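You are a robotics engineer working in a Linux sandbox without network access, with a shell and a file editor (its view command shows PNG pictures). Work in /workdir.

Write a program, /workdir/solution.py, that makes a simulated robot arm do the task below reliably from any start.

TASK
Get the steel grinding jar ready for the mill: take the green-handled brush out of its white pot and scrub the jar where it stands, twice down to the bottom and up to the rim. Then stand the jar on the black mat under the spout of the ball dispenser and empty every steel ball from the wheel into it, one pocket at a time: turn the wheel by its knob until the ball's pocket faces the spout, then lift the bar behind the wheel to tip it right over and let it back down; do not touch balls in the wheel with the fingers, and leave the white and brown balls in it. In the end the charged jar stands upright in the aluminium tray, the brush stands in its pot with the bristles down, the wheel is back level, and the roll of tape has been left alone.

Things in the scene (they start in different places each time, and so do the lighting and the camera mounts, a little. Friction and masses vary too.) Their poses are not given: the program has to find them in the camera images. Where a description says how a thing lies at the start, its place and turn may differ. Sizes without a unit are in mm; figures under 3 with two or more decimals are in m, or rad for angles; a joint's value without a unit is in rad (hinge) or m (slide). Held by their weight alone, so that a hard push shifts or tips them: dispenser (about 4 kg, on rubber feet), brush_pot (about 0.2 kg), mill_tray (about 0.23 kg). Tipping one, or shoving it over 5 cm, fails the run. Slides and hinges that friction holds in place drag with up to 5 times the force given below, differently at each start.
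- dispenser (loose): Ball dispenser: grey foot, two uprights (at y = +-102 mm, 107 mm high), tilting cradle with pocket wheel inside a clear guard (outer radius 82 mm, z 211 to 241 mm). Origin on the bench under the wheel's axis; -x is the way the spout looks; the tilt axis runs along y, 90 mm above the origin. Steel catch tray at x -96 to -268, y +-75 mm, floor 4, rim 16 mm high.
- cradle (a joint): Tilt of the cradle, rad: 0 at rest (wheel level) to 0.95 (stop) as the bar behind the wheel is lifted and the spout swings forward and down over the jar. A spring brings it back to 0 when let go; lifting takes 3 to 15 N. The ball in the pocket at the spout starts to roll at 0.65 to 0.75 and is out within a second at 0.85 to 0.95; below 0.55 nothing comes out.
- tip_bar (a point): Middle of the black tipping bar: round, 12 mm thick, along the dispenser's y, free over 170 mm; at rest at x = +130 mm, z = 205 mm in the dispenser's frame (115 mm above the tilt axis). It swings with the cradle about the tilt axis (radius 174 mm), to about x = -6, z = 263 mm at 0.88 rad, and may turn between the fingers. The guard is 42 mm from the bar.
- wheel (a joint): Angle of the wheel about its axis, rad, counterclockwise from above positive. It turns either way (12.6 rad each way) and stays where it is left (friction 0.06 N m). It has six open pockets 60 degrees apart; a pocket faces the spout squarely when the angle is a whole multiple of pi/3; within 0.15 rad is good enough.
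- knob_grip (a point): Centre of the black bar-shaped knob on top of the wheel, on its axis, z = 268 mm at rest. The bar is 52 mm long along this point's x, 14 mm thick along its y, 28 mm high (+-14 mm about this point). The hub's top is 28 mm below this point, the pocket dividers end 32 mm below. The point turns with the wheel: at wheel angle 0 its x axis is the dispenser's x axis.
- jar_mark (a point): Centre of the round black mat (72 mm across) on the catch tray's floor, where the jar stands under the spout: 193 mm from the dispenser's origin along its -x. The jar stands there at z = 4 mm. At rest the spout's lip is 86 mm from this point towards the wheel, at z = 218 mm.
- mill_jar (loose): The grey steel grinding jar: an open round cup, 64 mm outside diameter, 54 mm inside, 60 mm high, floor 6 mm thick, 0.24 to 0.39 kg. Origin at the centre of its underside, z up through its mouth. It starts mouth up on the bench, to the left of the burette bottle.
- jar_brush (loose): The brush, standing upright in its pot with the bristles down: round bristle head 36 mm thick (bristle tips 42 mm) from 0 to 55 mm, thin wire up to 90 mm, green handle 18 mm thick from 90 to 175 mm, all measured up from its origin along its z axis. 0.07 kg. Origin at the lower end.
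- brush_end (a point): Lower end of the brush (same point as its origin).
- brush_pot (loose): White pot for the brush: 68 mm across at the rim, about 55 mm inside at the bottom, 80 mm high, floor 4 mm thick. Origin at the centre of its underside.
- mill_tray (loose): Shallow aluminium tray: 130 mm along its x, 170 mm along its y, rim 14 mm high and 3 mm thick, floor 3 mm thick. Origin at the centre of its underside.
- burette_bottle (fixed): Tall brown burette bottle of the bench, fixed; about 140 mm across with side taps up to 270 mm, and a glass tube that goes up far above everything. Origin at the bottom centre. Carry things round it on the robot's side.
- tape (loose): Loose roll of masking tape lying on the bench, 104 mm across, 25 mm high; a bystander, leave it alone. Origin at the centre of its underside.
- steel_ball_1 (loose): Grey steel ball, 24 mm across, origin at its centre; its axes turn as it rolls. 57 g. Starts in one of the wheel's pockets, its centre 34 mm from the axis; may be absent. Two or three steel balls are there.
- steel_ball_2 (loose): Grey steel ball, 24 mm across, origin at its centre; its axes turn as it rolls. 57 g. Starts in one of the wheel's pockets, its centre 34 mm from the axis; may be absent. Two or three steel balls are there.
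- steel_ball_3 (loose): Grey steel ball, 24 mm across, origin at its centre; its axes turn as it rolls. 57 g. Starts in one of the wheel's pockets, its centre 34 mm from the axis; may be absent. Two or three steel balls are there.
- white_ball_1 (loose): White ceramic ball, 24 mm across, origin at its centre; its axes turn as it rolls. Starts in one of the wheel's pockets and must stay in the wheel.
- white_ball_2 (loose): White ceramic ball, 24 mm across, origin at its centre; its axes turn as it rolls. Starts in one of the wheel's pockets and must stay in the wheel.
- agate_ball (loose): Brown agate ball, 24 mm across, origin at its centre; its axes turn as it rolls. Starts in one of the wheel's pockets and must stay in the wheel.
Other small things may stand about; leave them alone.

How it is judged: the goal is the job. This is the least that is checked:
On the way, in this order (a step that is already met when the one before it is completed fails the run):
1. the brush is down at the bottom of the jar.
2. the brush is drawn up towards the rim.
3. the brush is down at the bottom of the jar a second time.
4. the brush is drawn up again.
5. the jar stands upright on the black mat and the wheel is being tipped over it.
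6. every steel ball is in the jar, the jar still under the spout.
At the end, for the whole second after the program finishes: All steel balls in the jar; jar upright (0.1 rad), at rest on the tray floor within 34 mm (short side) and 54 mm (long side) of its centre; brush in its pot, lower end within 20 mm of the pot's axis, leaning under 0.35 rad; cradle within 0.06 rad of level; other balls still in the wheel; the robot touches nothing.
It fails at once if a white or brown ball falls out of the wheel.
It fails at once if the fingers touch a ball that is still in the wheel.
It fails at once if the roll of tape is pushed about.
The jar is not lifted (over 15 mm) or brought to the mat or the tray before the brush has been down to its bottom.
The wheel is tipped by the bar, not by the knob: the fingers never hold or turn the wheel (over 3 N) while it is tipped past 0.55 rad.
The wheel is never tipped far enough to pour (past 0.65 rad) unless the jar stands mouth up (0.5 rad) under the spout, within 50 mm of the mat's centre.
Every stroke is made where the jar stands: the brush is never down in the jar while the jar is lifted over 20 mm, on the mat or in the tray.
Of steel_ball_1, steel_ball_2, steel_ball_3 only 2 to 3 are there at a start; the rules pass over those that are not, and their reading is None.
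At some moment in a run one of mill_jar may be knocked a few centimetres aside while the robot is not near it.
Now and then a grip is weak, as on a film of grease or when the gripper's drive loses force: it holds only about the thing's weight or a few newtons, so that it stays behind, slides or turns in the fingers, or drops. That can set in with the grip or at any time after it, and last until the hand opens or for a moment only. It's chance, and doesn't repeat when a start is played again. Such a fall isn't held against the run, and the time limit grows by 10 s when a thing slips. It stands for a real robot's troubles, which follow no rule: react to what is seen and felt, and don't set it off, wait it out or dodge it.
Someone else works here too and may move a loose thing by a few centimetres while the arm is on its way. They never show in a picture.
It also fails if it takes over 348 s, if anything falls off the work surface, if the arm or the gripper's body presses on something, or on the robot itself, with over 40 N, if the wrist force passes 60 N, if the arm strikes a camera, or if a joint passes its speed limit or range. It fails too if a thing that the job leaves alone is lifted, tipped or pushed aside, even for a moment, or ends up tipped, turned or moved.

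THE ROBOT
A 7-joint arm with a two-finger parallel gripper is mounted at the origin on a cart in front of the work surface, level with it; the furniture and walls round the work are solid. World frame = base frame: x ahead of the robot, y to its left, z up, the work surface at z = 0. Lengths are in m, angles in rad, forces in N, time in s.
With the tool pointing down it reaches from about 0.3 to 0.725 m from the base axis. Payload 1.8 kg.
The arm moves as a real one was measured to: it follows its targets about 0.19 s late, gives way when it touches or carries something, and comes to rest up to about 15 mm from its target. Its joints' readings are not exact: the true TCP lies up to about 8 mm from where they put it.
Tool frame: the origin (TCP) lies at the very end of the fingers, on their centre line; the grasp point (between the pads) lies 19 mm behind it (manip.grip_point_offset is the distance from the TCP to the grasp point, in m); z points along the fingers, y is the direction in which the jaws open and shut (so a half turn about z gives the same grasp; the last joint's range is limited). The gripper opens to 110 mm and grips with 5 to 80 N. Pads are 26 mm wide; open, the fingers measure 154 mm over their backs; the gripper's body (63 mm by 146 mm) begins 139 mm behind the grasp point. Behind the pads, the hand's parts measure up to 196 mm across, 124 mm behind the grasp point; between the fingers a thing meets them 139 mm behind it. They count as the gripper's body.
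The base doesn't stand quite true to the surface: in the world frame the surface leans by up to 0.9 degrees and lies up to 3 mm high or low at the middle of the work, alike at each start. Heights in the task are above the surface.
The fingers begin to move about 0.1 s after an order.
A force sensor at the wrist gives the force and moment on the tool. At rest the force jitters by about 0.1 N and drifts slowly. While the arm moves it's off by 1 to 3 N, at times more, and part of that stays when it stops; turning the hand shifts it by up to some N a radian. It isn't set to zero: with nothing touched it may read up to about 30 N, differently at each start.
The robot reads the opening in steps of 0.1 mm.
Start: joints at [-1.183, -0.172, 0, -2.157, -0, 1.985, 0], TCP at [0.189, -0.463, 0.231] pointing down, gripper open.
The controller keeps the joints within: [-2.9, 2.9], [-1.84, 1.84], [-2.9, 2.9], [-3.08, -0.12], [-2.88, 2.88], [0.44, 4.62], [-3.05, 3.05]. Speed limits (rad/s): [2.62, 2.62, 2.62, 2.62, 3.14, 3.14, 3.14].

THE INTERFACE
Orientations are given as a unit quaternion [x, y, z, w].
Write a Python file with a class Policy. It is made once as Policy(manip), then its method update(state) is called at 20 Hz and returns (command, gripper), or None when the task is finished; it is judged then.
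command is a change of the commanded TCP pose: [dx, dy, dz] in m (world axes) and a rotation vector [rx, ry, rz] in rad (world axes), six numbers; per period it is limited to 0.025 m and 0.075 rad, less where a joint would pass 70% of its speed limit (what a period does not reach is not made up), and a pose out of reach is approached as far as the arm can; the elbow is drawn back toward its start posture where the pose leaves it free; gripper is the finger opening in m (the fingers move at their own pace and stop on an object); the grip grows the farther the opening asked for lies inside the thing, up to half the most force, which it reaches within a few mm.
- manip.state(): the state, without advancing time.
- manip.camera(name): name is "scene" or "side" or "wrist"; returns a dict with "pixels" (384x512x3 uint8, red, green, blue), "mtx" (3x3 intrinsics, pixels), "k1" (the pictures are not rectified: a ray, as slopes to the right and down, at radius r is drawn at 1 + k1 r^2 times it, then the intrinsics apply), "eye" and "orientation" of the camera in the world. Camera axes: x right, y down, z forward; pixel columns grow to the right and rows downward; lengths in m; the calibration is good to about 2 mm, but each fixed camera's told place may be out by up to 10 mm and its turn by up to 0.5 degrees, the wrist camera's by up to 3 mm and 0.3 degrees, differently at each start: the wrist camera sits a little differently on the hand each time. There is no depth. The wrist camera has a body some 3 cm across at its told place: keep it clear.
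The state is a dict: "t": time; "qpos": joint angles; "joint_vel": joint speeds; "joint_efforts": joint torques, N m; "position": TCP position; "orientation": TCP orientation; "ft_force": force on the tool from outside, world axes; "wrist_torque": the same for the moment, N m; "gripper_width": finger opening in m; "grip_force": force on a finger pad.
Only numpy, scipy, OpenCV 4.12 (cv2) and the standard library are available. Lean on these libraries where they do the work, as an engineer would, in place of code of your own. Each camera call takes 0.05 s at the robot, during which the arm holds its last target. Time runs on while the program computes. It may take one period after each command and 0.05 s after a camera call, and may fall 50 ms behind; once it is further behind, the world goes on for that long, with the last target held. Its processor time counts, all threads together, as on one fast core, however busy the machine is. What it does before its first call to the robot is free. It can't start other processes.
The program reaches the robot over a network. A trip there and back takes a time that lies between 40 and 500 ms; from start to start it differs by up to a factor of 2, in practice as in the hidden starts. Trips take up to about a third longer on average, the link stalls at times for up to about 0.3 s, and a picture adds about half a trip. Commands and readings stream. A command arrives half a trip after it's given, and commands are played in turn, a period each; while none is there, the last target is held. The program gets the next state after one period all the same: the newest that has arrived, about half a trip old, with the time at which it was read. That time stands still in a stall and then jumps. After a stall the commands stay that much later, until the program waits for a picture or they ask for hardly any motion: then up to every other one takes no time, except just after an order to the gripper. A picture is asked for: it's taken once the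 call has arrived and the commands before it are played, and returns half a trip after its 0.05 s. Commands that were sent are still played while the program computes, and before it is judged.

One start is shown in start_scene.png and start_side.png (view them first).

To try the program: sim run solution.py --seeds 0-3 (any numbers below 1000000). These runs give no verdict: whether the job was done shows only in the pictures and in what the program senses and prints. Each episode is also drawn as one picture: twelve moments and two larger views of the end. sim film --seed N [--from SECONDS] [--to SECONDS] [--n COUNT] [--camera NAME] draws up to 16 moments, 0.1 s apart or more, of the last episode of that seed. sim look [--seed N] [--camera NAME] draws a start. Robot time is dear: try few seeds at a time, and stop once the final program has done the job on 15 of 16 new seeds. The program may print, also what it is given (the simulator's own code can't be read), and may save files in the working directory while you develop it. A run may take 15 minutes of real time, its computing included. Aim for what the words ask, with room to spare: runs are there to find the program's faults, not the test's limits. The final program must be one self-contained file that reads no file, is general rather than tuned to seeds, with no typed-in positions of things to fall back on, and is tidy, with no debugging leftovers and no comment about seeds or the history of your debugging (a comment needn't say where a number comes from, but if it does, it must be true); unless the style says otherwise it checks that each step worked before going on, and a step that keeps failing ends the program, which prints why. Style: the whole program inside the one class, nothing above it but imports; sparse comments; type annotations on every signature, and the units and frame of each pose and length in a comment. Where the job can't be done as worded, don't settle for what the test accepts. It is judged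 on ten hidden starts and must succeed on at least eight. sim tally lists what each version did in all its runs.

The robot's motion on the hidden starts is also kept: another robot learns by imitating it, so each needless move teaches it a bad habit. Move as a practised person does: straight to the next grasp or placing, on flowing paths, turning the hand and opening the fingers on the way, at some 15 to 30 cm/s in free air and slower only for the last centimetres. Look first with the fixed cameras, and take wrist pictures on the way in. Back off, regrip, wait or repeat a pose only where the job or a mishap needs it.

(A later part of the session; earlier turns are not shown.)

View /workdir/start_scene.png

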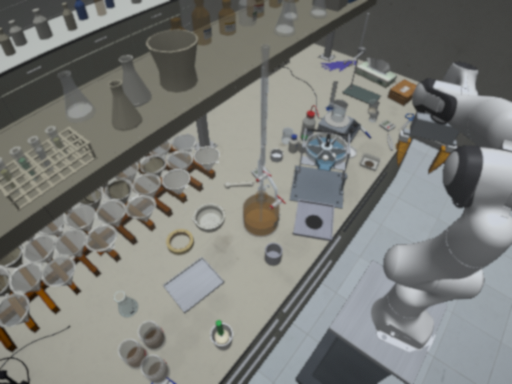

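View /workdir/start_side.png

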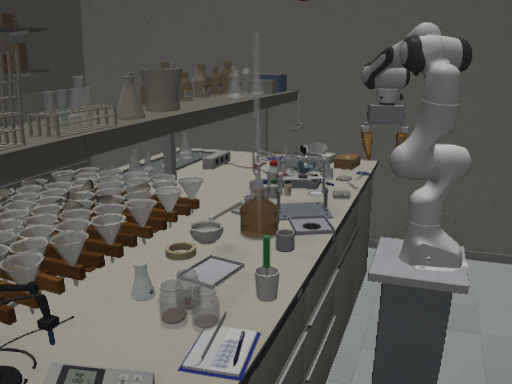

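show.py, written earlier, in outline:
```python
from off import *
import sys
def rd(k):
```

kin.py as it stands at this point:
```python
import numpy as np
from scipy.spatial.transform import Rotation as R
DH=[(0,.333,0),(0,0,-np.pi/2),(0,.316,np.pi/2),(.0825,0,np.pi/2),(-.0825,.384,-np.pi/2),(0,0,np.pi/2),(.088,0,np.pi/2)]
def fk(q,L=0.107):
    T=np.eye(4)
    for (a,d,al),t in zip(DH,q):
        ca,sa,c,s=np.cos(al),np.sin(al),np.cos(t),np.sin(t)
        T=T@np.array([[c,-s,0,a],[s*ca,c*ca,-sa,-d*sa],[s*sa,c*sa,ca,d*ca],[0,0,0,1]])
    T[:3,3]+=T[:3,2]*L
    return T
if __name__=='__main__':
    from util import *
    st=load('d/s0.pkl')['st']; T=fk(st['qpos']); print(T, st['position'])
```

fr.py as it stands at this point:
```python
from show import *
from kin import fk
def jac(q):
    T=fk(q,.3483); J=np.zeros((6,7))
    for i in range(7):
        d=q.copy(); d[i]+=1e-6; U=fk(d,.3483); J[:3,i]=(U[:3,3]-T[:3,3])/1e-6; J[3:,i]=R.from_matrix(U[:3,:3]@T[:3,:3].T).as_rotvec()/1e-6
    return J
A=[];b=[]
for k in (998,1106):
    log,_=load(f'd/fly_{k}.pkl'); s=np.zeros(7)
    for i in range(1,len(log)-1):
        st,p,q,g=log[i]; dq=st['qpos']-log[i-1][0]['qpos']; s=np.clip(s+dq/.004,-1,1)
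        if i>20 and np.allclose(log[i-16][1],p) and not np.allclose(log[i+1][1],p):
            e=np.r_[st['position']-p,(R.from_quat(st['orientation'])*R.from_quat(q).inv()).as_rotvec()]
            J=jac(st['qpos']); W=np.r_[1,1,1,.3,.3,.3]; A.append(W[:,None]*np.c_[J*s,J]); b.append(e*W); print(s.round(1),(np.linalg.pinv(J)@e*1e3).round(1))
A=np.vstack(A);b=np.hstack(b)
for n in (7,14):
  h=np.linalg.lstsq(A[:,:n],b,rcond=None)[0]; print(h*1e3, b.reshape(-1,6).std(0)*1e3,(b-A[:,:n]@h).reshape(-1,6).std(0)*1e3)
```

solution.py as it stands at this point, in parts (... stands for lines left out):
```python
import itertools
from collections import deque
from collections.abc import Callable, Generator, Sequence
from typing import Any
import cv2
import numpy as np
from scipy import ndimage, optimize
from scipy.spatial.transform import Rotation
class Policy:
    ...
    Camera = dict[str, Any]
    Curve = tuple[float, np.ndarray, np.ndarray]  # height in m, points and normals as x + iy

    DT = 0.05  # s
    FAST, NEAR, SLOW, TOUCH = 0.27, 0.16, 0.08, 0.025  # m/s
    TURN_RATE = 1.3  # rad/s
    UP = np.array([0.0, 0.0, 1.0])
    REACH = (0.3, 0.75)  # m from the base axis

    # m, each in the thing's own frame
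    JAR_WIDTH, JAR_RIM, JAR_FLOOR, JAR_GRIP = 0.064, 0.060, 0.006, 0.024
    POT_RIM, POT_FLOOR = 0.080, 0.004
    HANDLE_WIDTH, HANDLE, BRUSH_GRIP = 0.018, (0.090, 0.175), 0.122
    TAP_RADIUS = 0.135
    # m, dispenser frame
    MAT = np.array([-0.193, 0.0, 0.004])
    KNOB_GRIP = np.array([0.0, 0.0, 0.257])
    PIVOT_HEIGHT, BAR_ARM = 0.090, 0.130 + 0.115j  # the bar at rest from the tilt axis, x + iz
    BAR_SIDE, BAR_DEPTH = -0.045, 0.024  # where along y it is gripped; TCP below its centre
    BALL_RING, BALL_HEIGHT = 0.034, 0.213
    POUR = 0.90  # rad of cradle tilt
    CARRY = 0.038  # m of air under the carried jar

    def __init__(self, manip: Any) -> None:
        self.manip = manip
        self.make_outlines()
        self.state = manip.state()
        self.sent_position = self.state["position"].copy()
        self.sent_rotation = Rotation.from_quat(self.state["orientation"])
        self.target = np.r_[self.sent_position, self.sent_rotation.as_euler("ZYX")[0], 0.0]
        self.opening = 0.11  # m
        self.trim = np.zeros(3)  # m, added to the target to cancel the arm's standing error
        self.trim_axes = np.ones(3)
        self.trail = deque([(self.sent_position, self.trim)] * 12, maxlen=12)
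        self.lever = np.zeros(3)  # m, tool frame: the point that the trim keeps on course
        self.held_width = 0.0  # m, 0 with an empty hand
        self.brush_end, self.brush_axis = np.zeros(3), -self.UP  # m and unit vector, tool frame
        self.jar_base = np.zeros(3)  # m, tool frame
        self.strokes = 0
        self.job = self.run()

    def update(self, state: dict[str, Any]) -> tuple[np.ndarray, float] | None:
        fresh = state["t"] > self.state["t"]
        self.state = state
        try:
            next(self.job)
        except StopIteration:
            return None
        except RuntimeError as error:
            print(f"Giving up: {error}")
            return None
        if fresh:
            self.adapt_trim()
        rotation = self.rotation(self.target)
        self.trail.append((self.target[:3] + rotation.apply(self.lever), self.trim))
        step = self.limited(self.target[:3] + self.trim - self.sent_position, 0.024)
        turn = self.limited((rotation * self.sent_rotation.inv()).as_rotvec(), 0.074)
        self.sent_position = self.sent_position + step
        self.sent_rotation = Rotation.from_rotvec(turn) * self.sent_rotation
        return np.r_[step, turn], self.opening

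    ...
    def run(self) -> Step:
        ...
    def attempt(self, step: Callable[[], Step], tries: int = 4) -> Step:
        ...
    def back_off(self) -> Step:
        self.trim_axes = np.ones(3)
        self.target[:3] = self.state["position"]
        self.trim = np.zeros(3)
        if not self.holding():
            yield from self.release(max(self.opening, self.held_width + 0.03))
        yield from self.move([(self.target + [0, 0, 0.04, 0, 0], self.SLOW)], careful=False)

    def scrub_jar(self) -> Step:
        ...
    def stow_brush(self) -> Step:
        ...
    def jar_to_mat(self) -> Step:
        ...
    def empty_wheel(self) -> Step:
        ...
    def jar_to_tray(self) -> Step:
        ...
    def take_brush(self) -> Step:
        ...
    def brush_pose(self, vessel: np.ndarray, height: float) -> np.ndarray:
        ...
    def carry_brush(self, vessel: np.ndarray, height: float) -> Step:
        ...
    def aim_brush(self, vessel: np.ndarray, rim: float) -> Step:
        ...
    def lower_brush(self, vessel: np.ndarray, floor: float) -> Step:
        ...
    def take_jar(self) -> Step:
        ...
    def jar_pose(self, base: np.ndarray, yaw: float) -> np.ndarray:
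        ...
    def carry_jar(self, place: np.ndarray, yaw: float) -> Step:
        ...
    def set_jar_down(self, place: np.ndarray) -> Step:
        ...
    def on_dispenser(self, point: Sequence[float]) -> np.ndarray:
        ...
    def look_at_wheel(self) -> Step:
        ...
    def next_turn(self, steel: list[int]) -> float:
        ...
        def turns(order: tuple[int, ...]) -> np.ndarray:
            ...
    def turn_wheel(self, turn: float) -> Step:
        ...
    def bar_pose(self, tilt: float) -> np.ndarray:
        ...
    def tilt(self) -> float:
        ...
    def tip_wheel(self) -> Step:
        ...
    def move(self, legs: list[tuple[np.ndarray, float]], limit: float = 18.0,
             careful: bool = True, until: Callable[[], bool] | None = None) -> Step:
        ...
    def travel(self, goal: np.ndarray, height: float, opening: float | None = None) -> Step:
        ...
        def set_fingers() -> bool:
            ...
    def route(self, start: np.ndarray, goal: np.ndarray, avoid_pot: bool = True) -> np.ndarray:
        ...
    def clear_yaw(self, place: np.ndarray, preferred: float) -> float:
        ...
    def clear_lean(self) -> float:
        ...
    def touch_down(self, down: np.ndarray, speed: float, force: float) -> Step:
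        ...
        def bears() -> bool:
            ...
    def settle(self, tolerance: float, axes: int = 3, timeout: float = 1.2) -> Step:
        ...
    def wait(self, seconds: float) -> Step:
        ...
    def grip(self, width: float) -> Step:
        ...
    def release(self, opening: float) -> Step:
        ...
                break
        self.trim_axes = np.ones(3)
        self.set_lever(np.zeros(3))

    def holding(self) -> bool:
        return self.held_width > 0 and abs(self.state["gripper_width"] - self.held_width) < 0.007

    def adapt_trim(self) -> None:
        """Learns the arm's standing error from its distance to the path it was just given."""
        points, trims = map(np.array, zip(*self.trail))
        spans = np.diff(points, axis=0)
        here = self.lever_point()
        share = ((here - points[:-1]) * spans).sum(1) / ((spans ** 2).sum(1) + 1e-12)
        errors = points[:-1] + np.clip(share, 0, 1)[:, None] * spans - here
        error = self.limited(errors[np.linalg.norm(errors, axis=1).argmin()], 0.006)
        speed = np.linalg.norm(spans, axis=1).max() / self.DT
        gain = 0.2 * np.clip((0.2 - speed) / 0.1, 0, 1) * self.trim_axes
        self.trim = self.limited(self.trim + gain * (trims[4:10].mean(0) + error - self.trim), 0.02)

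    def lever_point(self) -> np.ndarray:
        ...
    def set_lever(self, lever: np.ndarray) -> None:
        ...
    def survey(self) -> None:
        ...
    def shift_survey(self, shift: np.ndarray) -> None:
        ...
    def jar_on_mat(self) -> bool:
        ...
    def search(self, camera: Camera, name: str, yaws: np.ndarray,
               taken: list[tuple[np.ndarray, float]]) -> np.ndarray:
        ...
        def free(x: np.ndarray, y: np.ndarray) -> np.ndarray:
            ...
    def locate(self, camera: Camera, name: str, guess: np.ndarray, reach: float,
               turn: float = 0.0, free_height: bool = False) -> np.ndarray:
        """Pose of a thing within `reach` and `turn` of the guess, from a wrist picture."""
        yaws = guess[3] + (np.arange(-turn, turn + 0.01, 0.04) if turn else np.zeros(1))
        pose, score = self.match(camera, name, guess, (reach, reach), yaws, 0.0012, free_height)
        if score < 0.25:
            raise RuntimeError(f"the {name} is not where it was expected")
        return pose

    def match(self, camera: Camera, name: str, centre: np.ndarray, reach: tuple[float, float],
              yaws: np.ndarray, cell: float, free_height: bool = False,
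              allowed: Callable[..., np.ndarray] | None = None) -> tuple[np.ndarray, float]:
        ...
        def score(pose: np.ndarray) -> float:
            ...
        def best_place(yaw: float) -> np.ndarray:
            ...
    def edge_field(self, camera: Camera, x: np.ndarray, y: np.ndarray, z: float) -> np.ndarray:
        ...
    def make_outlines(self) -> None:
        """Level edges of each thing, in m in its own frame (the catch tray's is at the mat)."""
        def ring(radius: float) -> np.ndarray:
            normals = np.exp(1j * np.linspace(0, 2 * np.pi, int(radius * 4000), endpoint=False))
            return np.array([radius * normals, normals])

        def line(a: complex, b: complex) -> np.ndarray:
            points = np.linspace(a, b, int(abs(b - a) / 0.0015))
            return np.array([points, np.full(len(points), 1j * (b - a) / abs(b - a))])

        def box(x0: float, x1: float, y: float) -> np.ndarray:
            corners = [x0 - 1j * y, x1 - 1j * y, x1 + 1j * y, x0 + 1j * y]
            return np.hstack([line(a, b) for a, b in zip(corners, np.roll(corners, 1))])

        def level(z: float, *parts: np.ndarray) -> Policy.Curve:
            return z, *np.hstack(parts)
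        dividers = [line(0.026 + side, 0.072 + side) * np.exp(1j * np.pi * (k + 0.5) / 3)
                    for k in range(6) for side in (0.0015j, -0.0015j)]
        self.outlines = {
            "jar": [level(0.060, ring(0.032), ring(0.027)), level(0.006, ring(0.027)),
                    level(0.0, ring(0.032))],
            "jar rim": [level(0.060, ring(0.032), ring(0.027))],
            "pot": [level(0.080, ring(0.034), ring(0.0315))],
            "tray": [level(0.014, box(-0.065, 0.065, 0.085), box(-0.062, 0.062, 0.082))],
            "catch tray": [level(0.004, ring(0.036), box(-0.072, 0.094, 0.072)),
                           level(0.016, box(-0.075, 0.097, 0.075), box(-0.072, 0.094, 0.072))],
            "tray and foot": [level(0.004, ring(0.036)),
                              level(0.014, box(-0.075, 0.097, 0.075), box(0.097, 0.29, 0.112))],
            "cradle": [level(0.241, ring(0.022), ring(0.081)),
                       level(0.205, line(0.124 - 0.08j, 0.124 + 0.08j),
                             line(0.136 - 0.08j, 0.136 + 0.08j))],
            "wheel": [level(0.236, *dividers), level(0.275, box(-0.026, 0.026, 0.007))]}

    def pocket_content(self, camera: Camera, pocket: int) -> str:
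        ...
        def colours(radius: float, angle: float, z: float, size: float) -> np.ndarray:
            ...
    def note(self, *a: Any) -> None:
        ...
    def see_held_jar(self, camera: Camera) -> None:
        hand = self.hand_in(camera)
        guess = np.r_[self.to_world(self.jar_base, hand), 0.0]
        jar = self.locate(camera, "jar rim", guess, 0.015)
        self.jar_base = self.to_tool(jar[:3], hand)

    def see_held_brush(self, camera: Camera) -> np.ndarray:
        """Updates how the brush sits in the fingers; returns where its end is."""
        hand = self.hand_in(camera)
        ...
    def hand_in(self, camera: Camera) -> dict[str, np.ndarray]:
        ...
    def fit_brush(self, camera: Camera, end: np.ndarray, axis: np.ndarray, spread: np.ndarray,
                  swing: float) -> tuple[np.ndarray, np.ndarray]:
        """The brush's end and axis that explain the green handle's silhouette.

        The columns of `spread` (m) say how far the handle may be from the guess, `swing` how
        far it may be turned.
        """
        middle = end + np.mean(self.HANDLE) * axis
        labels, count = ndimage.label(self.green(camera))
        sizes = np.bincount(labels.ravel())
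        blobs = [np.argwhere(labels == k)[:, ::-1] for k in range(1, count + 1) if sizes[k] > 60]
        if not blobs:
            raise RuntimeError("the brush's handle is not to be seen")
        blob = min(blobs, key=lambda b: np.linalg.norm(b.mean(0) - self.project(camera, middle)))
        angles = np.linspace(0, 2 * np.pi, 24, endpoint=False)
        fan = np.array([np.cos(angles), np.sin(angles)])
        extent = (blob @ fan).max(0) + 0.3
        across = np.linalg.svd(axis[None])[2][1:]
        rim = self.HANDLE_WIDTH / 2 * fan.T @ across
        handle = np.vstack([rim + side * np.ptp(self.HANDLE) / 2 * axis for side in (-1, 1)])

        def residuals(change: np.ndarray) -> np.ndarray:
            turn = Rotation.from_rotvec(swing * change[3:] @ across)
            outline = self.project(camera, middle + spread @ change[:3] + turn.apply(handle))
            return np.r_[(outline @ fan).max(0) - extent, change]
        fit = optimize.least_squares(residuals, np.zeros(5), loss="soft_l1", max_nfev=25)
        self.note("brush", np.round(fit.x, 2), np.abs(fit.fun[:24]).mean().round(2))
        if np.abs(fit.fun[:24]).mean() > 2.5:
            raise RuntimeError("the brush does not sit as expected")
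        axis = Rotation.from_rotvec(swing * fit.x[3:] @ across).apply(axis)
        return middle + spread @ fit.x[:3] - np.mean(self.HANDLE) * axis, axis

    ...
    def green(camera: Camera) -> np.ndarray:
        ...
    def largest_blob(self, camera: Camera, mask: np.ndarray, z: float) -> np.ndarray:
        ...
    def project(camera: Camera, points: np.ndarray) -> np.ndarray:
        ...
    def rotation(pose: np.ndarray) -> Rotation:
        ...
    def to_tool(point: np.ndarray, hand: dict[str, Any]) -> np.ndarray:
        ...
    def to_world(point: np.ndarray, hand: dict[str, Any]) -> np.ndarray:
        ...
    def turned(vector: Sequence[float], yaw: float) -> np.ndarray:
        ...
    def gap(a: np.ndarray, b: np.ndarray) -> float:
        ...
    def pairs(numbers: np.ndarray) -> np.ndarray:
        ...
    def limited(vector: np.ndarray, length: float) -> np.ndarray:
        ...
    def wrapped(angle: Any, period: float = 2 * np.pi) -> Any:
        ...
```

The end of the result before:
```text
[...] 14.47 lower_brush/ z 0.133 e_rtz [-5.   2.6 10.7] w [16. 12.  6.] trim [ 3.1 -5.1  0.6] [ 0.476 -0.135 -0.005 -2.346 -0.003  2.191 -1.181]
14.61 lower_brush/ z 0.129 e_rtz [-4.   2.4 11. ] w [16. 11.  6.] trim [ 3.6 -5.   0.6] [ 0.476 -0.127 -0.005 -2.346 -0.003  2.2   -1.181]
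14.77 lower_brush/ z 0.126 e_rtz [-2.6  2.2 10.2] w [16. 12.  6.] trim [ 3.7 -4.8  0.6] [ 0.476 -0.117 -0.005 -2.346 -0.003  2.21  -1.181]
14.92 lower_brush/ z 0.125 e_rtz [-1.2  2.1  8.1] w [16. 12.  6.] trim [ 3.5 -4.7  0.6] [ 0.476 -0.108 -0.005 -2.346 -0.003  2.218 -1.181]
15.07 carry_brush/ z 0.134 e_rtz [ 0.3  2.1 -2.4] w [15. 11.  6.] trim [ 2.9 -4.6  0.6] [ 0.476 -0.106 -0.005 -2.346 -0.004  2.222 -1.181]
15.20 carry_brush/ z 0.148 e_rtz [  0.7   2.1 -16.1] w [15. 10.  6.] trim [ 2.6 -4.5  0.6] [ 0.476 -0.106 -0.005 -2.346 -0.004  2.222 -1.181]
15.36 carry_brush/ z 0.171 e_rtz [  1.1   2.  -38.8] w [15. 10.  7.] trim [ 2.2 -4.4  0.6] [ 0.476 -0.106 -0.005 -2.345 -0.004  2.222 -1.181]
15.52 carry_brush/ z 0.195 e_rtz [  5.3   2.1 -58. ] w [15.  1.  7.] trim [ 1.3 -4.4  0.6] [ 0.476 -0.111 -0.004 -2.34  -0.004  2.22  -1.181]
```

```bash
cd /workdir; cat > fr3.py <<'E'
from show import *
from kin import fk
import solution
from scipy.optimize import least_squares
def jac(q):
    T=fk(q,.3483); J=np.zeros((6,7))
    for i in range(7):
        d=q.copy(); d[i]+=1e-6; U=fk(d,.3483); J[:3,i]=(U[:3,3]-T[:3,3])/1e-6; J[3:,i]=R.from_matrix(U[:3,:3]@T[:3,:3].T).as_rotvec()/1e-6
    return T,J
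def series(items):
    t=[];U=[];Q=[];q=items[0][0]['qpos'].copy()
    for st,p,r in items:
        for _ in range(3):
            T,J=jac(q); e=np.r_[p-T[:3,3],(r*R.from_matrix(T[:3,:3]).inv()).as_rotvec()]
            q=q+np.linalg.solve(np.vstack([J,np.eye(7)[2]]),np.r_[e,st['qpos'][2]-q[2]])
        t.append(st['t']);U.append(q);Q.append(st['qpos'])
    return np.array(t),np.array(U),np.array(Q)
S=[]
for k in (998,1106):
    log,_=load(f'd/fly_{k}.pkl'); S.append(series([(st,p,R.from_quat(q)) for st,p,q,g in log]))
for k in ('10577','12368'):
    L,_,_=rd(k); S.append(series([(st,tg[:3]+tr,solution.Policy.rotation(tg)) for st,tg,tr,_,_ in L if st['t']<25]))
pickle.dump(S,open('S.pkl','wb'))
t,U,Q=S[2]; W=1800; im=np.full((1200,W,3),255,np.uint8); m=(t>4)&(t<22)
for n,j in enumerate((0,1,3,5)):
    lo,hi=U[m,j].min(),U[m,j].max()
    for y,c in ((U,(255,0,0)),(Q,(0,0,255))):
        cv2.polylines(im,[np.c_[(t[m]-4)*100,n*300+290-(y[m,j]-lo)/(hi-lo)*280].astype(np.int32)],False,c,1,cv2.LINE_AA)
    cv2.putText(im,'q%d range %.2f'%(j+1,hi-lo),(5,n*300+20),0,.6,(0,0,0))
save('a.png',im)
from scipy.signal import lfilter
def sim(t,u,x0,d,tau,h,tau2):
    g=np.arange(t[0],t[-1],.02); v=np.interp(g-d,t+np.arange(len(t))*1e-6,u); a=.02/(tau2+.02); v=lfilter([a],[1,a-1],v-v[0])+v[0]; x=x0;o=[]
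    for w in v:
        e=w-x; x+=.02/tau*(e-min(max(e,-h),h)); o.append(x)
    return np.interp(t,g,o)
for j in (0,1,3,5,6):
  for t,U,Q in S:
    f=lambda p:(sim(t,U[:,j],Q[0,j],*p)-Q[:,j])*1e3
    r=least_squares(f,[.12,.15,.008,.05],x_scale=[.1,.1,.01,.1],loss='soft_l1',f_scale=2,diff_step=.02,bounds=([0,.025,0,0],[1,1,1,1])); print(j+1,r.x,np.median(np.abs(r.fun)).round(1))
E
python3 fr3.py
```

View /workdir/a.png

```text
1 [0.1827 0.1024 0.     0.1359] 8.9
1 [0.1665 0.1528 0.     0.1367] 9.3
1 [0.2096 0.2547 0.0004 0.003 ] 4.6
1 [0.1396 0.214  0.     0.1491] 6.0
2 [0.3301 0.0887 0.0056 0.0036] 5.5
2 [0.3131 0.1041 0.005  0.0326] 10.1
2 [0.3749 0.0455 0.     0.0439] 9.0
2 [0.3032 0.0724 0.     0.1112] 8.4
4 [0.2904 0.0977 0.0131 0.0001] 6.5
4 [0.331  0.0694 0.017  0.0012] 8.7
4 [0.3469 0.0428 0.016  0.0009] 4.2
4 [0.2794 0.1783 0.0133 0.0002] 4.1
6 [0.2595 0.0773 0.0171 0.0018] 7.8
6 [0.2874 0.071  0.0168 0.0001] 8.2
6 [0.2413 0.0888 0.0208 0.0452] 4.0
6 [0.3029 0.0398 0.0219 0.0304] 3.3
7 [0.2054 0.1498 0.0161 0.    ] 3.7
7 [0.2338 0.1372 0.0167 0.    ] 3.6
7 [0.2553 0.0545 0.0188 0.0411] 1.4
7 [0.2002 0.091  0.0176 0.0806] 7.4
```

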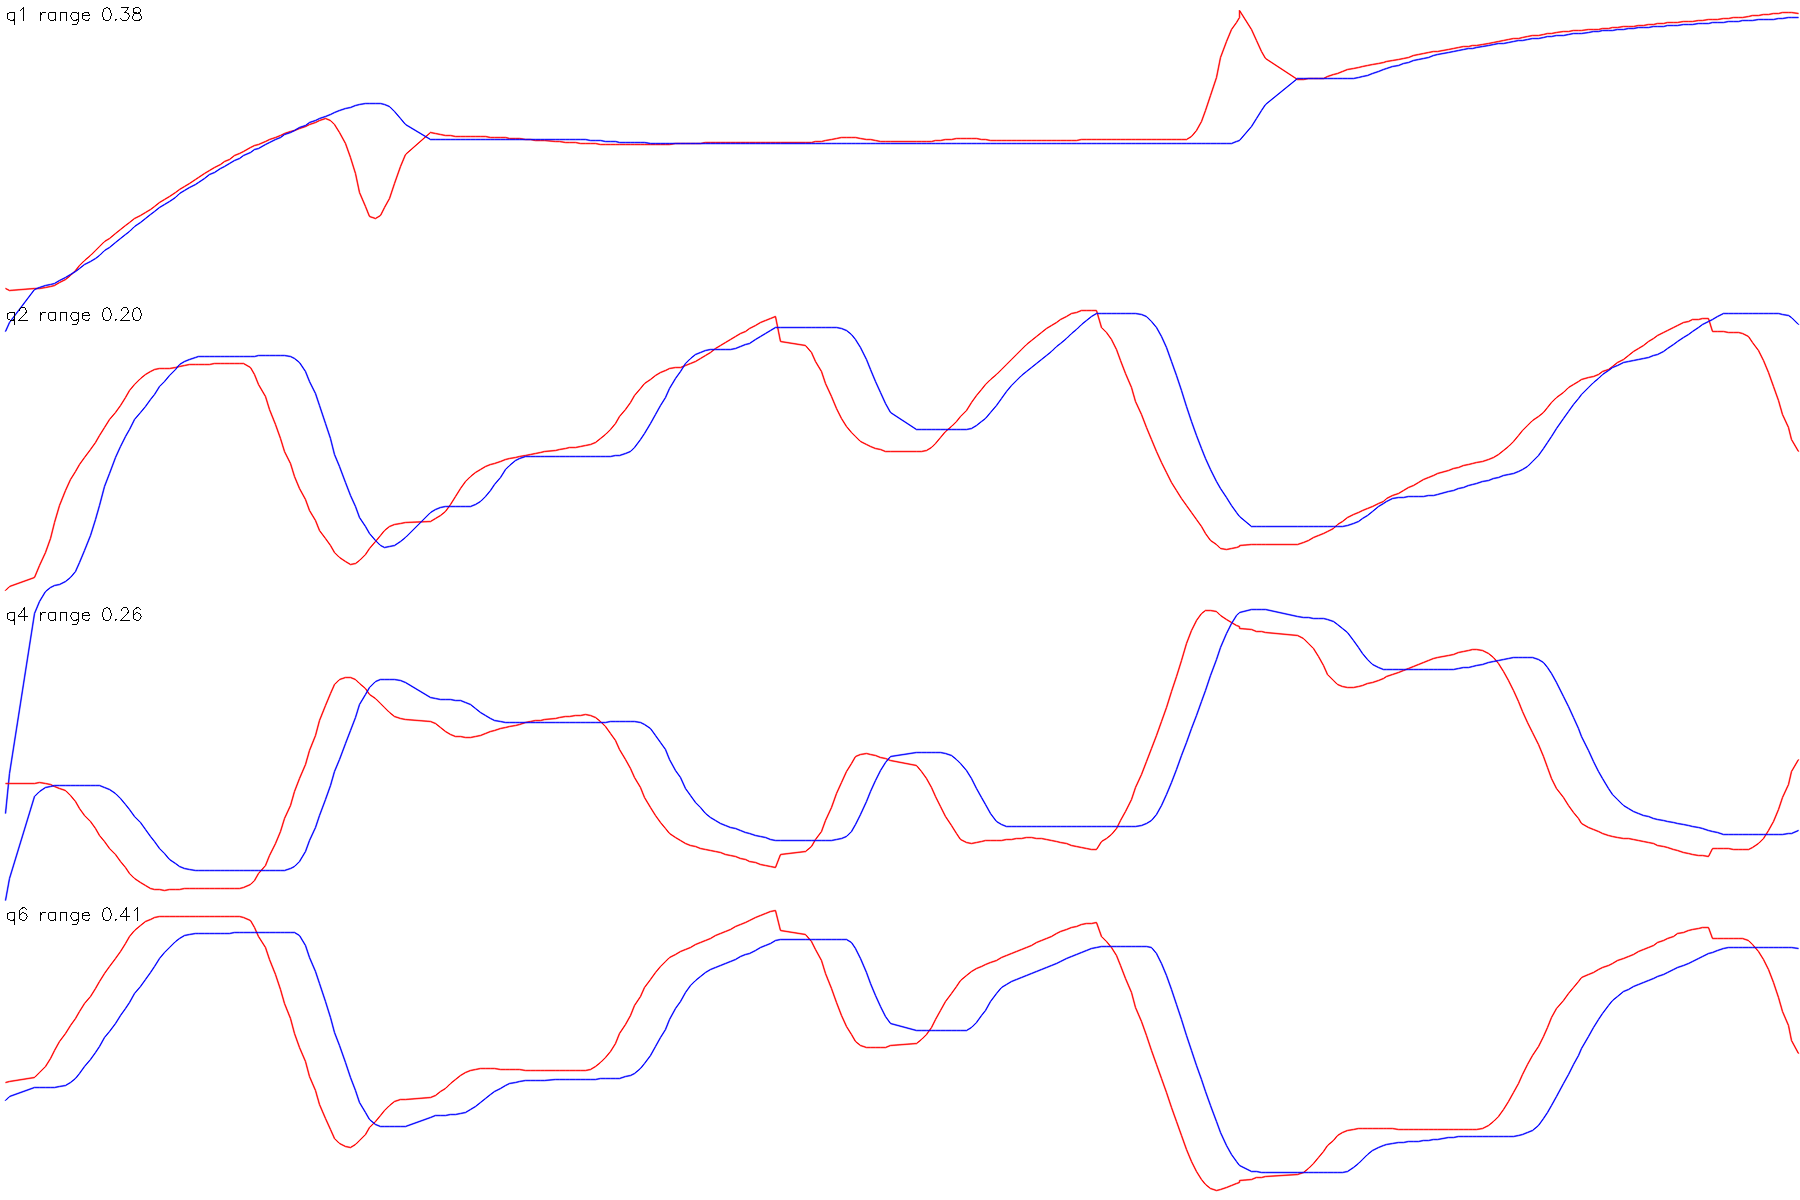

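```bash
cd /workdir; cat > ed.py <<'E'
s=open('solution.py').read()
def rep(a,b):
    global s
    assert s.count(a)==1,(s.count(a),a); s=s.replace(a,b)
def between(a,b,new):
    global s
    i=s.index(a); j=s.index(b,i); s=s[:i]+new+s[j:]
def done(): open('solution.py','w').write(s)
E
python3 - <<'E'
from ed import *
rep('''    REACH = (0.3, 0.75)  # m from the base axis
''','''    REACH = (0.3, 0.75)  # m from the base axis
    # The arm: modified Denavit-Hartenberg a, d (m) and alpha (quarter turns) of each joint,
    # and the rad by which friction leaves it short of its target.
    LINKS = ((0, 0.333, 0), (0, 0, -1), (0, 0.316, 1), (0.0825, 0, 1), (-0.0825, 0.384, -1),
             (0, 0, 1), (0.088, 0, 1))
    DEAD_BAND = np.array([0, 0.005, 0, 0.013, 0, 0.016, 0.013])
''')
rep("CARRY = 0.038  # m of air under the carried jar","CARRY = 0.052  # m of air under the carried jar")
rep('''        self.trim_axes = np.ones(3)
        self.trail''','''        self.trim_axes = np.ones(3)
        self.planned = self.sent_position, self.sent_rotation
        self.headings = np.zeros(7)  # -1..1: the way each joint was last asked to move
        self.trail''')
between('''        step = self.limited(self.target[:3]''','''        self.sent_position = self.sent_position + step''','''        position, rotation = self.lead_friction(self.target[:3] + self.trim, rotation)
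        step = self.limited(position - self.sent_position, 0.024)
        turn = self.limited((rotation * self.sent_rotation.inv()).as_rotvec(), 0.074)
''')
rep('''    def adapt_trim(self)''','''    def lead_friction(self, position: np.ndarray,
                      rotation: Rotation) -> tuple[np.ndarray, Rotation]:
        """The TCP pose to command so that each joint is led by its dead band."""
        frame, origin, columns = np.eye(3), np.zeros(3), []
        for (a, d, alpha), angle in zip(self.LINKS, self.state["qpos"]):
            origin = origin + a * frame[:, 0]
            frame = frame @ Rotation.from_euler("XZY", [alpha * np.pi / 2, angle, 0],
                                                ).as_matrix()
            origin = origin + d * frame[:, 2]
            columns.append([*np.cross(frame[:, 2], self.state["position"] - origin), *frame[:, 2]])
        jacobian = np.transpose(columns)
        twist = np.r_[position - self.planned[0], (rotation * self.planned[1].inv()).as_rotvec()]
        self.planned = position, rotation
        moves = np.linalg.lstsq(jacobian, twist, rcond=0.02)[0]
        self.headings = np.clip(self.headings + np.clip(moves / 0.002, -0.7, 0.7), -1, 1)
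        lead = jacobian @ (self.DEAD_BAND * self.headings)
        return position + lead[:3], Rotation.from_rotvec(lead[3:]) * rotation

    def adapt_trim(self)''')
rep('''frame @ Rotation.from_euler("XZY", [alpha * np.pi / 2, angle, 0],
                                                ).as_matrix()''','''frame @ Rotation.from_euler("XZ", [alpha * np.pi / 2, angle]).as_matrix()''')
rep("gain = 0.2 * np.clip((0.2 - speed) / 0.1, 0, 1)","gain = 0.13 * np.clip((0.16 - speed) / 0.1, 0, 1)")
rep("trims[4:10].mean(0)","trims[2:8].mean(0)")
# held brush: ends only
rep('''        angles = np.linspace(0, 2 * np.pi, 24, endpoint=False)
        fan = np.array([np.cos(angles), np.sin(angles)])
        extent = (blob @ fan).max(0) + 0.3
        across = np.linalg.svd(axis[None])[2][1:]
        rim = self.HANDLE_WIDTH / 2 * fan.T @ across
''','''        angles = np.linspace(0, 2 * np.pi, 24, endpoint=False)
        fan = np.array([np.cos(angles), np.sin(angles)])
        across = np.linalg.svd(axis[None])[2][1:]
        rim = self.HANDLE_WIDTH / 2 * fan.T @ across
        if self.held_width:
            fan = fan[:, np.abs(fan[1]) > 0.7]  # the fingers hide the handle's flanks
        extent = (blob @ fan).max(0) + 0.3
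''')
rep('''np.abs(fit.fun[:24]).mean().round(2)''','''np.abs(fit.fun[:-5]).mean().round(2)''')
rep('''np.abs(fit.fun[:24]).mean() >''','''np.abs(fit.fun[:-5]).mean() >''')
rep('''        guess = np.r_[self.to_world(self.jar_base, hand), 0.0]
        jar = self.locate(camera, "jar rim", guess, 0.015)
''','''        guess = np.r_[self.to_world(self.jar_base, hand), 0.0]
        jar, score = max((self.match(camera, "jar", guess - [0, 0, slid, 0], (0.008, 0.008),
                                     np.zeros(1), 0.001, True) for slid in (0, 0.012, 0.024)),
                         key=lambda fit: fit[1])
        if score < 0.3:
            raise RuntimeError("the jar is not upright in the fingers")
''')
rep('''            "jar rim": [level(0.060, ring(0.032), ring(0.027))],
''','')
done()
E
cat > t2.py <<'E'
from show import *
p=mk(0); p.survey(); p.note=lambda *a:None
m=solution.Policy.match
for k in ('10577','12368'):
    L,P,T=rd(k); p.held_width=.018
    st=[l[0] for l in L if l[4].endswith('take_brush/grip')][-1]; e,a=P[2]['fits'][1][1]
    p.brush_end=p.to_tool(e,st)*[1,0,1]; p.brush_axis=R.from_quat(st['orientation']).inv().apply(a); print(p.brush_end,p.brush_axis)
    for i in (3,4,5,6): p.see_held_brush(P[i]); print(p.brush_end,p.brush_axis)
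    st=[l[0] for l in L if l[4].endswith('take_jar/grip')][-1]; jb=p.to_tool(P[7]['fits'][0][1][:3],st)*[1,0,1]; print(jb)
    for i in (8,10): p.jar_base=jb; p.see_held_jar(P[i]); print(p.jar_base)
def ring(r):
    n=np.exp(1j*np.linspace(0,2*np.pi,int(r*4000),endpoint=False)); return np.array([r*n,n])
def line(a,b):
    q=np.linspace(a,b,int(abs(b-a)/.0015)); return np.array([q,np.full(len(q),1j*(b-a)/abs(b-a))])
def box(x0,x1,y):
    c=[x0-1j*y,x1-1j*y,x1+1j*y,x0+1j*y]; return np.hstack([line(a,b) for a,b in zip(c,np.roll(c,1))])
def lv(z,*a): return z,*np.hstack(a)
A=load('d/fly_998.pkl')[1];B=load('d/fly_1106.pkl')[1]
cases=[(A[i],[.417,-.162,0,-1.24]) for i in (10,11)]+[(B[i],[.382,-.176,0,-1.115]) for i in (10,11)]+[(c,[.444,-.23,0,-1.5]) for c in rd('10577')[1][8:]]+[(c,[.39,-.148,0,-1.03]) for c in rd('12368')[1][8:]]
ims=[]
for c,g in (cases[1],cases[6],cases[8]):
    X,Y=np.meshgrid(np.arange(-.1,.12,.00025),np.arange(-.1,.1,.00025)); w=(X+1j*Y)*np.exp(1j*g[3])+g[0]+1j*g[1]
    im=cv2.remap(c['pixels'],proj(c,np.dstack([w.real,w.imag,0*X+.016])).astype(np.float32),None,cv2.INTER_CUBIC)
    for k in range(0,880,40): cv2.line(im,(k,395),(k,405),(255,0,0)); cv2.line(im,(275,k),(285,k),(255,0,0))
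    ims.append(im)
save('a.png',grid(ims,2))
pickle.dump(cases,open('cases.pkl','wb'))
E
python3 t2.py | grep -v "catch\|tray"
```

View /workdir/a.png

```text
    jar [0.4084 0.2218 0.     0.    ] 0.64 t 0.02
[-0.0021  0.      0.1257] [ 0.0192 -0.0329 -0.9993]
[-0.0012  0.0019  0.1304] [ 0.012  -0.0032 -0.9999]
[-0.0015  0.0013  0.1305] [ 0.013   0.0008 -0.9999]
[-0.0012  0.0019  0.1308] [ 0.0104 -0.0029 -0.9999]
[-0.001   0.0019  0.131 ] [ 0.0086 -0.0031 -1.    ]
[0.     0.     0.0255]
    jar [ 0.4281 -0.1933  0.0242  0.    ] 0.62 t 0.01
    jar [ 0.428  -0.1934  0.0237  0.    ] 0.63 t 0.01
    jar [ 0.428  -0.1933  0.0238  0.    ] 0.63 t 0.01
[0.0025 0.0011 0.0452]
    jar [ 0.4363 -0.2306  0.0259  0.    ] 0.63 t 0.02
    jar [ 0.4364 -0.2307  0.0257  0.    ] 0.65 t 0.01
    jar [ 0.4364 -0.2307  0.0257  0.    ] 0.65 t 0.01
[0.0016 0.0019 0.0444]
[0.0001 0.     0.1235] [ 0.0197 -0.0209 -0.9996]
[ 0.0006 -0.0005  0.1276] [ 0.0163 -0.0052 -0.9999]
[ 0.0007 -0.0007  0.1278] [ 0.0148 -0.0038 -0.9999]
[ 0.0008 -0.0007  0.1279] [ 0.0145 -0.0038 -0.9999]
[ 0.0009 -0.0009  0.1281] [ 0.0128 -0.003  -0.9999]
[0.0006 0.     0.0263]
    jar [ 0.3716 -0.0915  0.0354  0.    ] 0.65 t 0.01
    jar [ 0.3716 -0.0916  0.0354  0.    ] 0.64 t 0.01
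    jar [ 0.3715 -0.0949  0.0212  0.    ] 0.45 t 0.01
[ 0.0001 -0.0017  0.0315]
    jar [ 0.364  -0.096   0.0373  0.    ] 0.73 t 0.01
    jar [ 0.3639 -0.0959  0.0377  0.    ] 0.73 t 0.01
    jar [ 0.3671 -0.0994  0.0232  0.    ] 0.47 t 0.01
[ 0.0006 -0.0005  0.0312]
```

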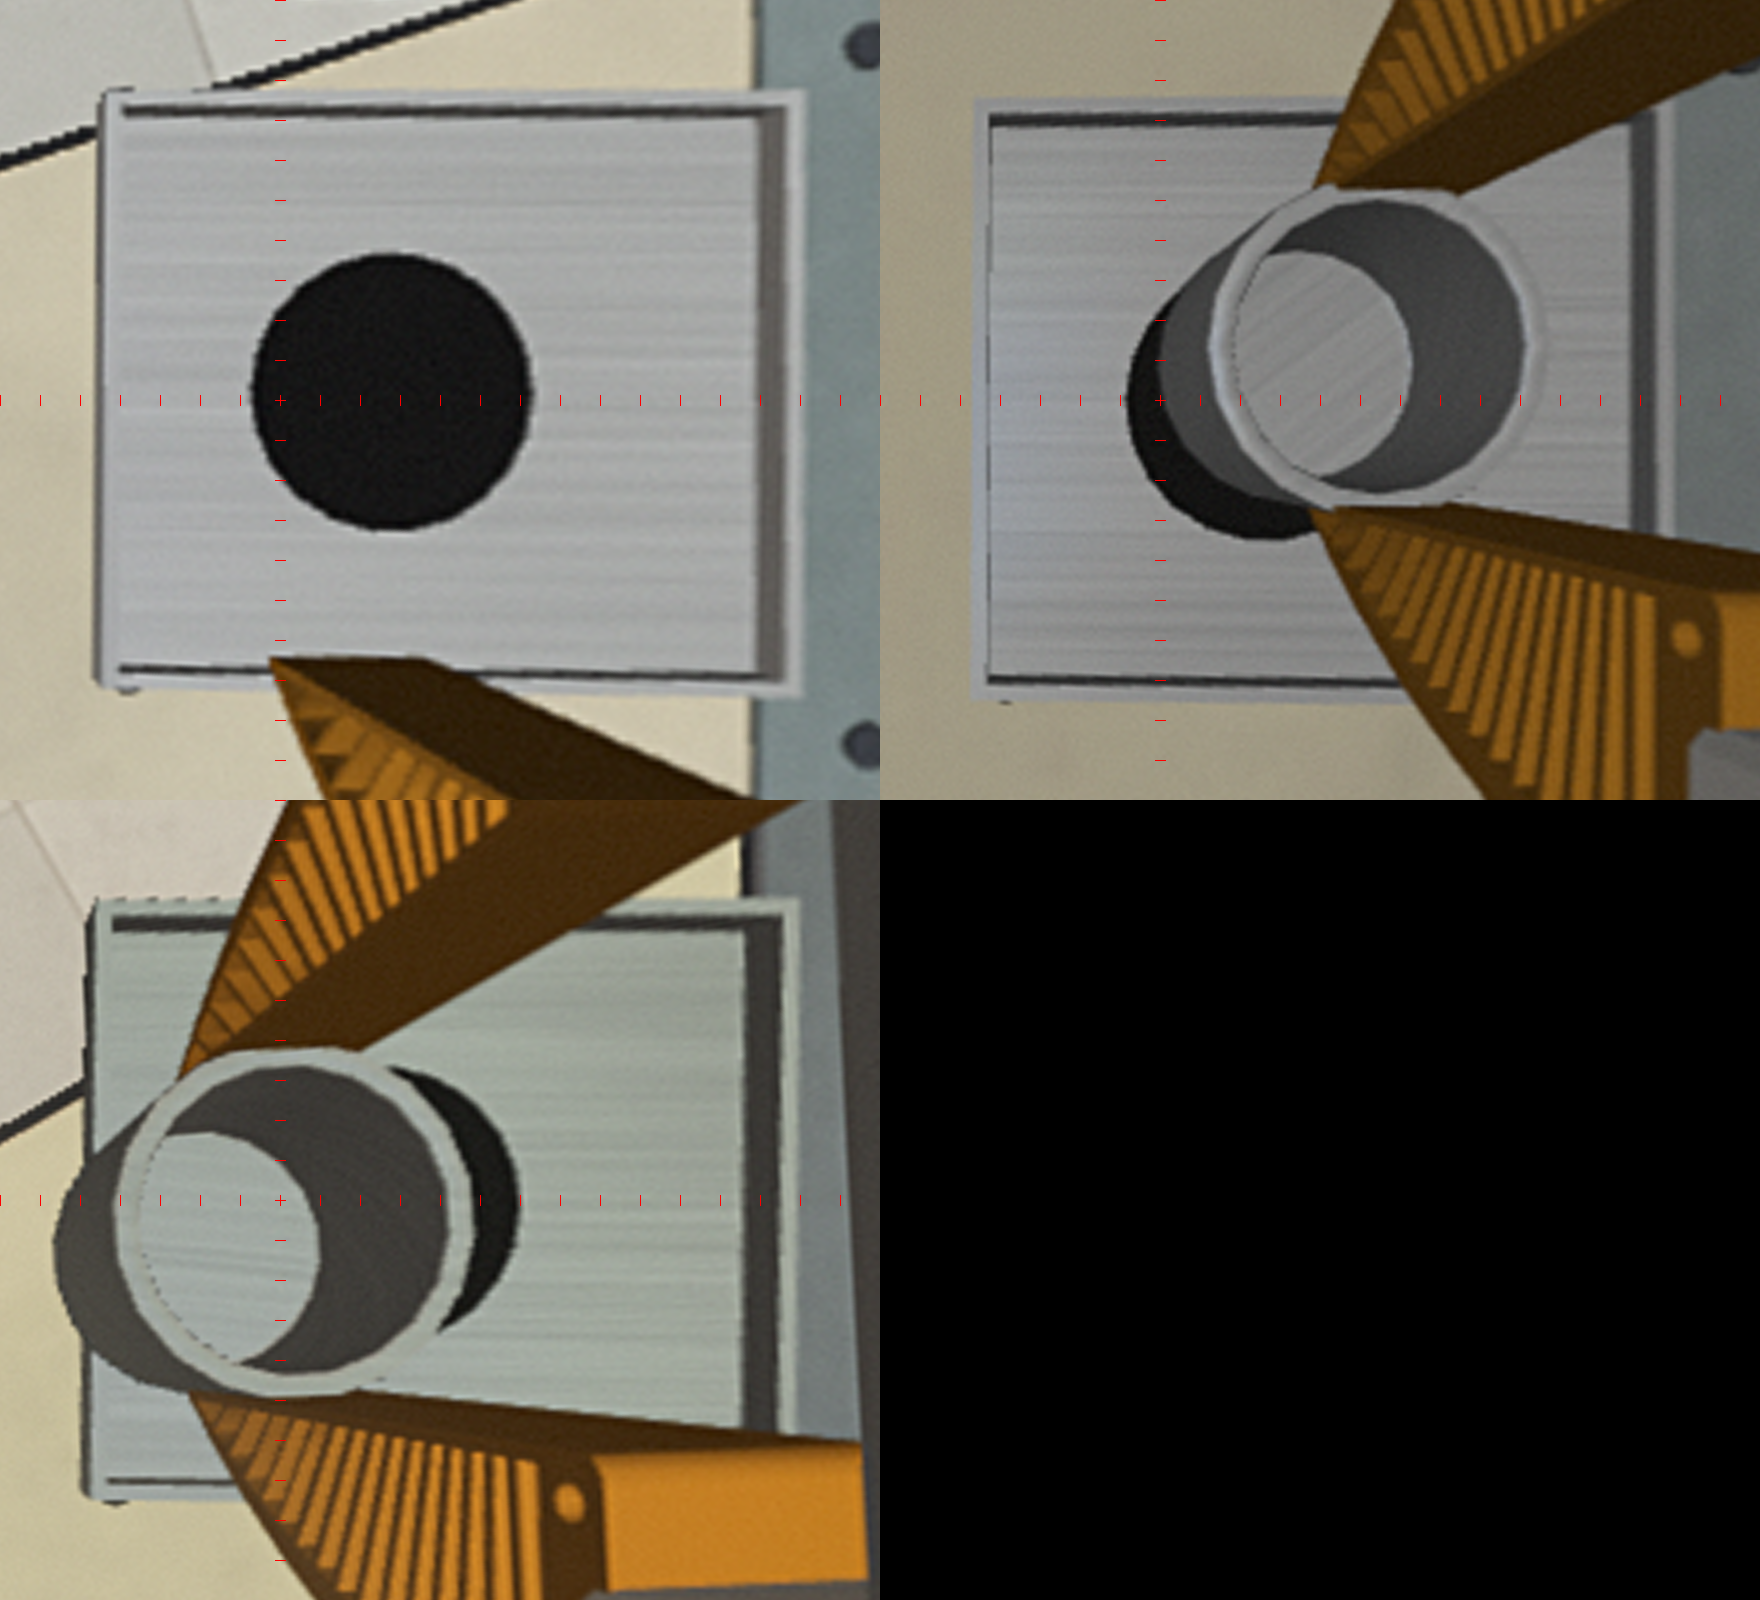

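```bash
cd /workdir; python3 - <<'E'
from ed import *
between('''            "catch tray": [''','''            "cradle": [''','''            "catch tray": [level(0.004, ring(0.036), catch_inside),
                           level(0.016, catch_inside, catch_outside)],
            "tray and foot": [level(0.004, ring(0.036)),
                              level(0.014, catch_outside, box(0.097, 0.29, 0.112))],
''')
rep('''        self.outlines = {''','''        catch_inside, catch_outside = box(-0.071, 0.097, 0.071), box(-0.075, 0.101, 0.075)
        self.outlines = {''')
rep("if score < 0.25:","if score < 0.2:")
done()
E
cat > t3.py <<'E'
from show import *
p=mk(0); m=solution.Policy.match
for c,g in load('cases.pkl'):
    g=np.array(g)+[.01,-.02,0,.03]
    print(*[(lambda r:'%s %.2f'%r)(m(p,c,'catch tray',g,(.05,.05),g[3]+np.arange(-.1,.11,.04),.0012,fh)) for fh in (0,1)])
E
python3 t3.py; sim run dev.py --seeds 0-1
```

```text
[ 0.4143 -0.1624  0.     -1.2351] 0.68 [ 0.4142 -0.1616  0.0015 -1.2335] 0.70
[ 0.4144 -0.1626  0.     -1.2369] 0.64 [ 0.4143 -0.1608  0.0027 -1.2347] 0.67
[ 0.3811 -0.1746  0.     -1.1175] 0.63 [ 0.3808 -0.1731  0.003  -1.1151] 0.66
[ 0.3813 -0.1742  0.     -1.1172] 0.61 [ 0.3811 -0.1723  0.0033 -1.1128] 0.66
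[ 0.4461 -0.2267  0.     -1.4773] 0.32 [ 0.4448 -0.2247  0.0041 -1.4976] 0.43
[ 0.444  -0.2276  0.     -1.4922] 0.41 [ 0.4439 -0.2274  0.0006 -1.4942] 0.41
[ 0.4437 -0.2273  0.     -1.496 ] 0.46 [ 0.4437 -0.2271  0.0007 -1.4973] 0.47
[ 0.4438 -0.2271  0.     -1.4935] 0.46 [ 0.4438 -0.2269  0.0009 -1.4959] 0.47
[ 0.371  -0.1574  0.     -1.0187] 0.26 [ 0.368  -0.1537  0.0058 -1.0212] 0.29
[ 0.3888 -0.1464  0.     -1.0289] 0.27 [ 0.3879 -0.1414  0.0057 -1.0252] 0.32
[ 0.3888 -0.1464  0.     -1.0288] 0.28 [ 0.3878 -0.1414  0.0057 -1.0244] 0.32
[ 0.3886 -0.1463  0.     -1.0275] 0.29 [ 0.3876 -0.1416  0.0056 -1.0251] 0.35
seed 0: ran (122.78 s, 0.91 s of it while the program computed)
  peaks (forces smoothed over 0.04 s; joint_speed as a share of its limit): {'wrist_N': 12.95, 'joint_speed': 0.43}; upsets: ['mill_jar knocked at 51.6 s']
  printed:
    key 10577
    33.2 s, the jar has been moved off the mat
    41.8 s, jar_to_mat: the hand met something
    66.2 s, the jar has been moved off the mat
    Done: jar scrubbed, charged and standing in the tray.
seed 1: ran (48.72 s, 0.64 s of it while the program computed)
  peaks (forces smoothed over 0.04 s; joint_speed as a share of its limit): {'wrist_N': 7.19, 'joint_speed': 0.69}; upsets: ['mill_jar knocked at 42.6 s']
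  printed:
    key 12368
    26.8 s, jar_to_mat: the catch tray is not where it was expected
    29.2 s, jar_to_mat: the catch tray is not where it was expected
    37.1 s, empty_wheel: the cradle is not where it was expected
    39.1 s, empty_wheel: the cradle is not where it was expected
    41.0 s, empty_wheel: the cradle is not where it was expected
    42.9 s, empty_wheel: the cradle is not where it was expected
    44.6 s, empty_wheel: the cradle is not where it was expected
    46.2 s, empty_wheel: the cradle is not where it was expected
    Giving up: 6 tries failed, the last in empty_wheel: the cradle is not where it was expected
seed 0 drawn, picture: /workdir/pics/film_19_0.png
seed 1 drawn, picture: /workdir/pics/film_19_1.png
2 run
```

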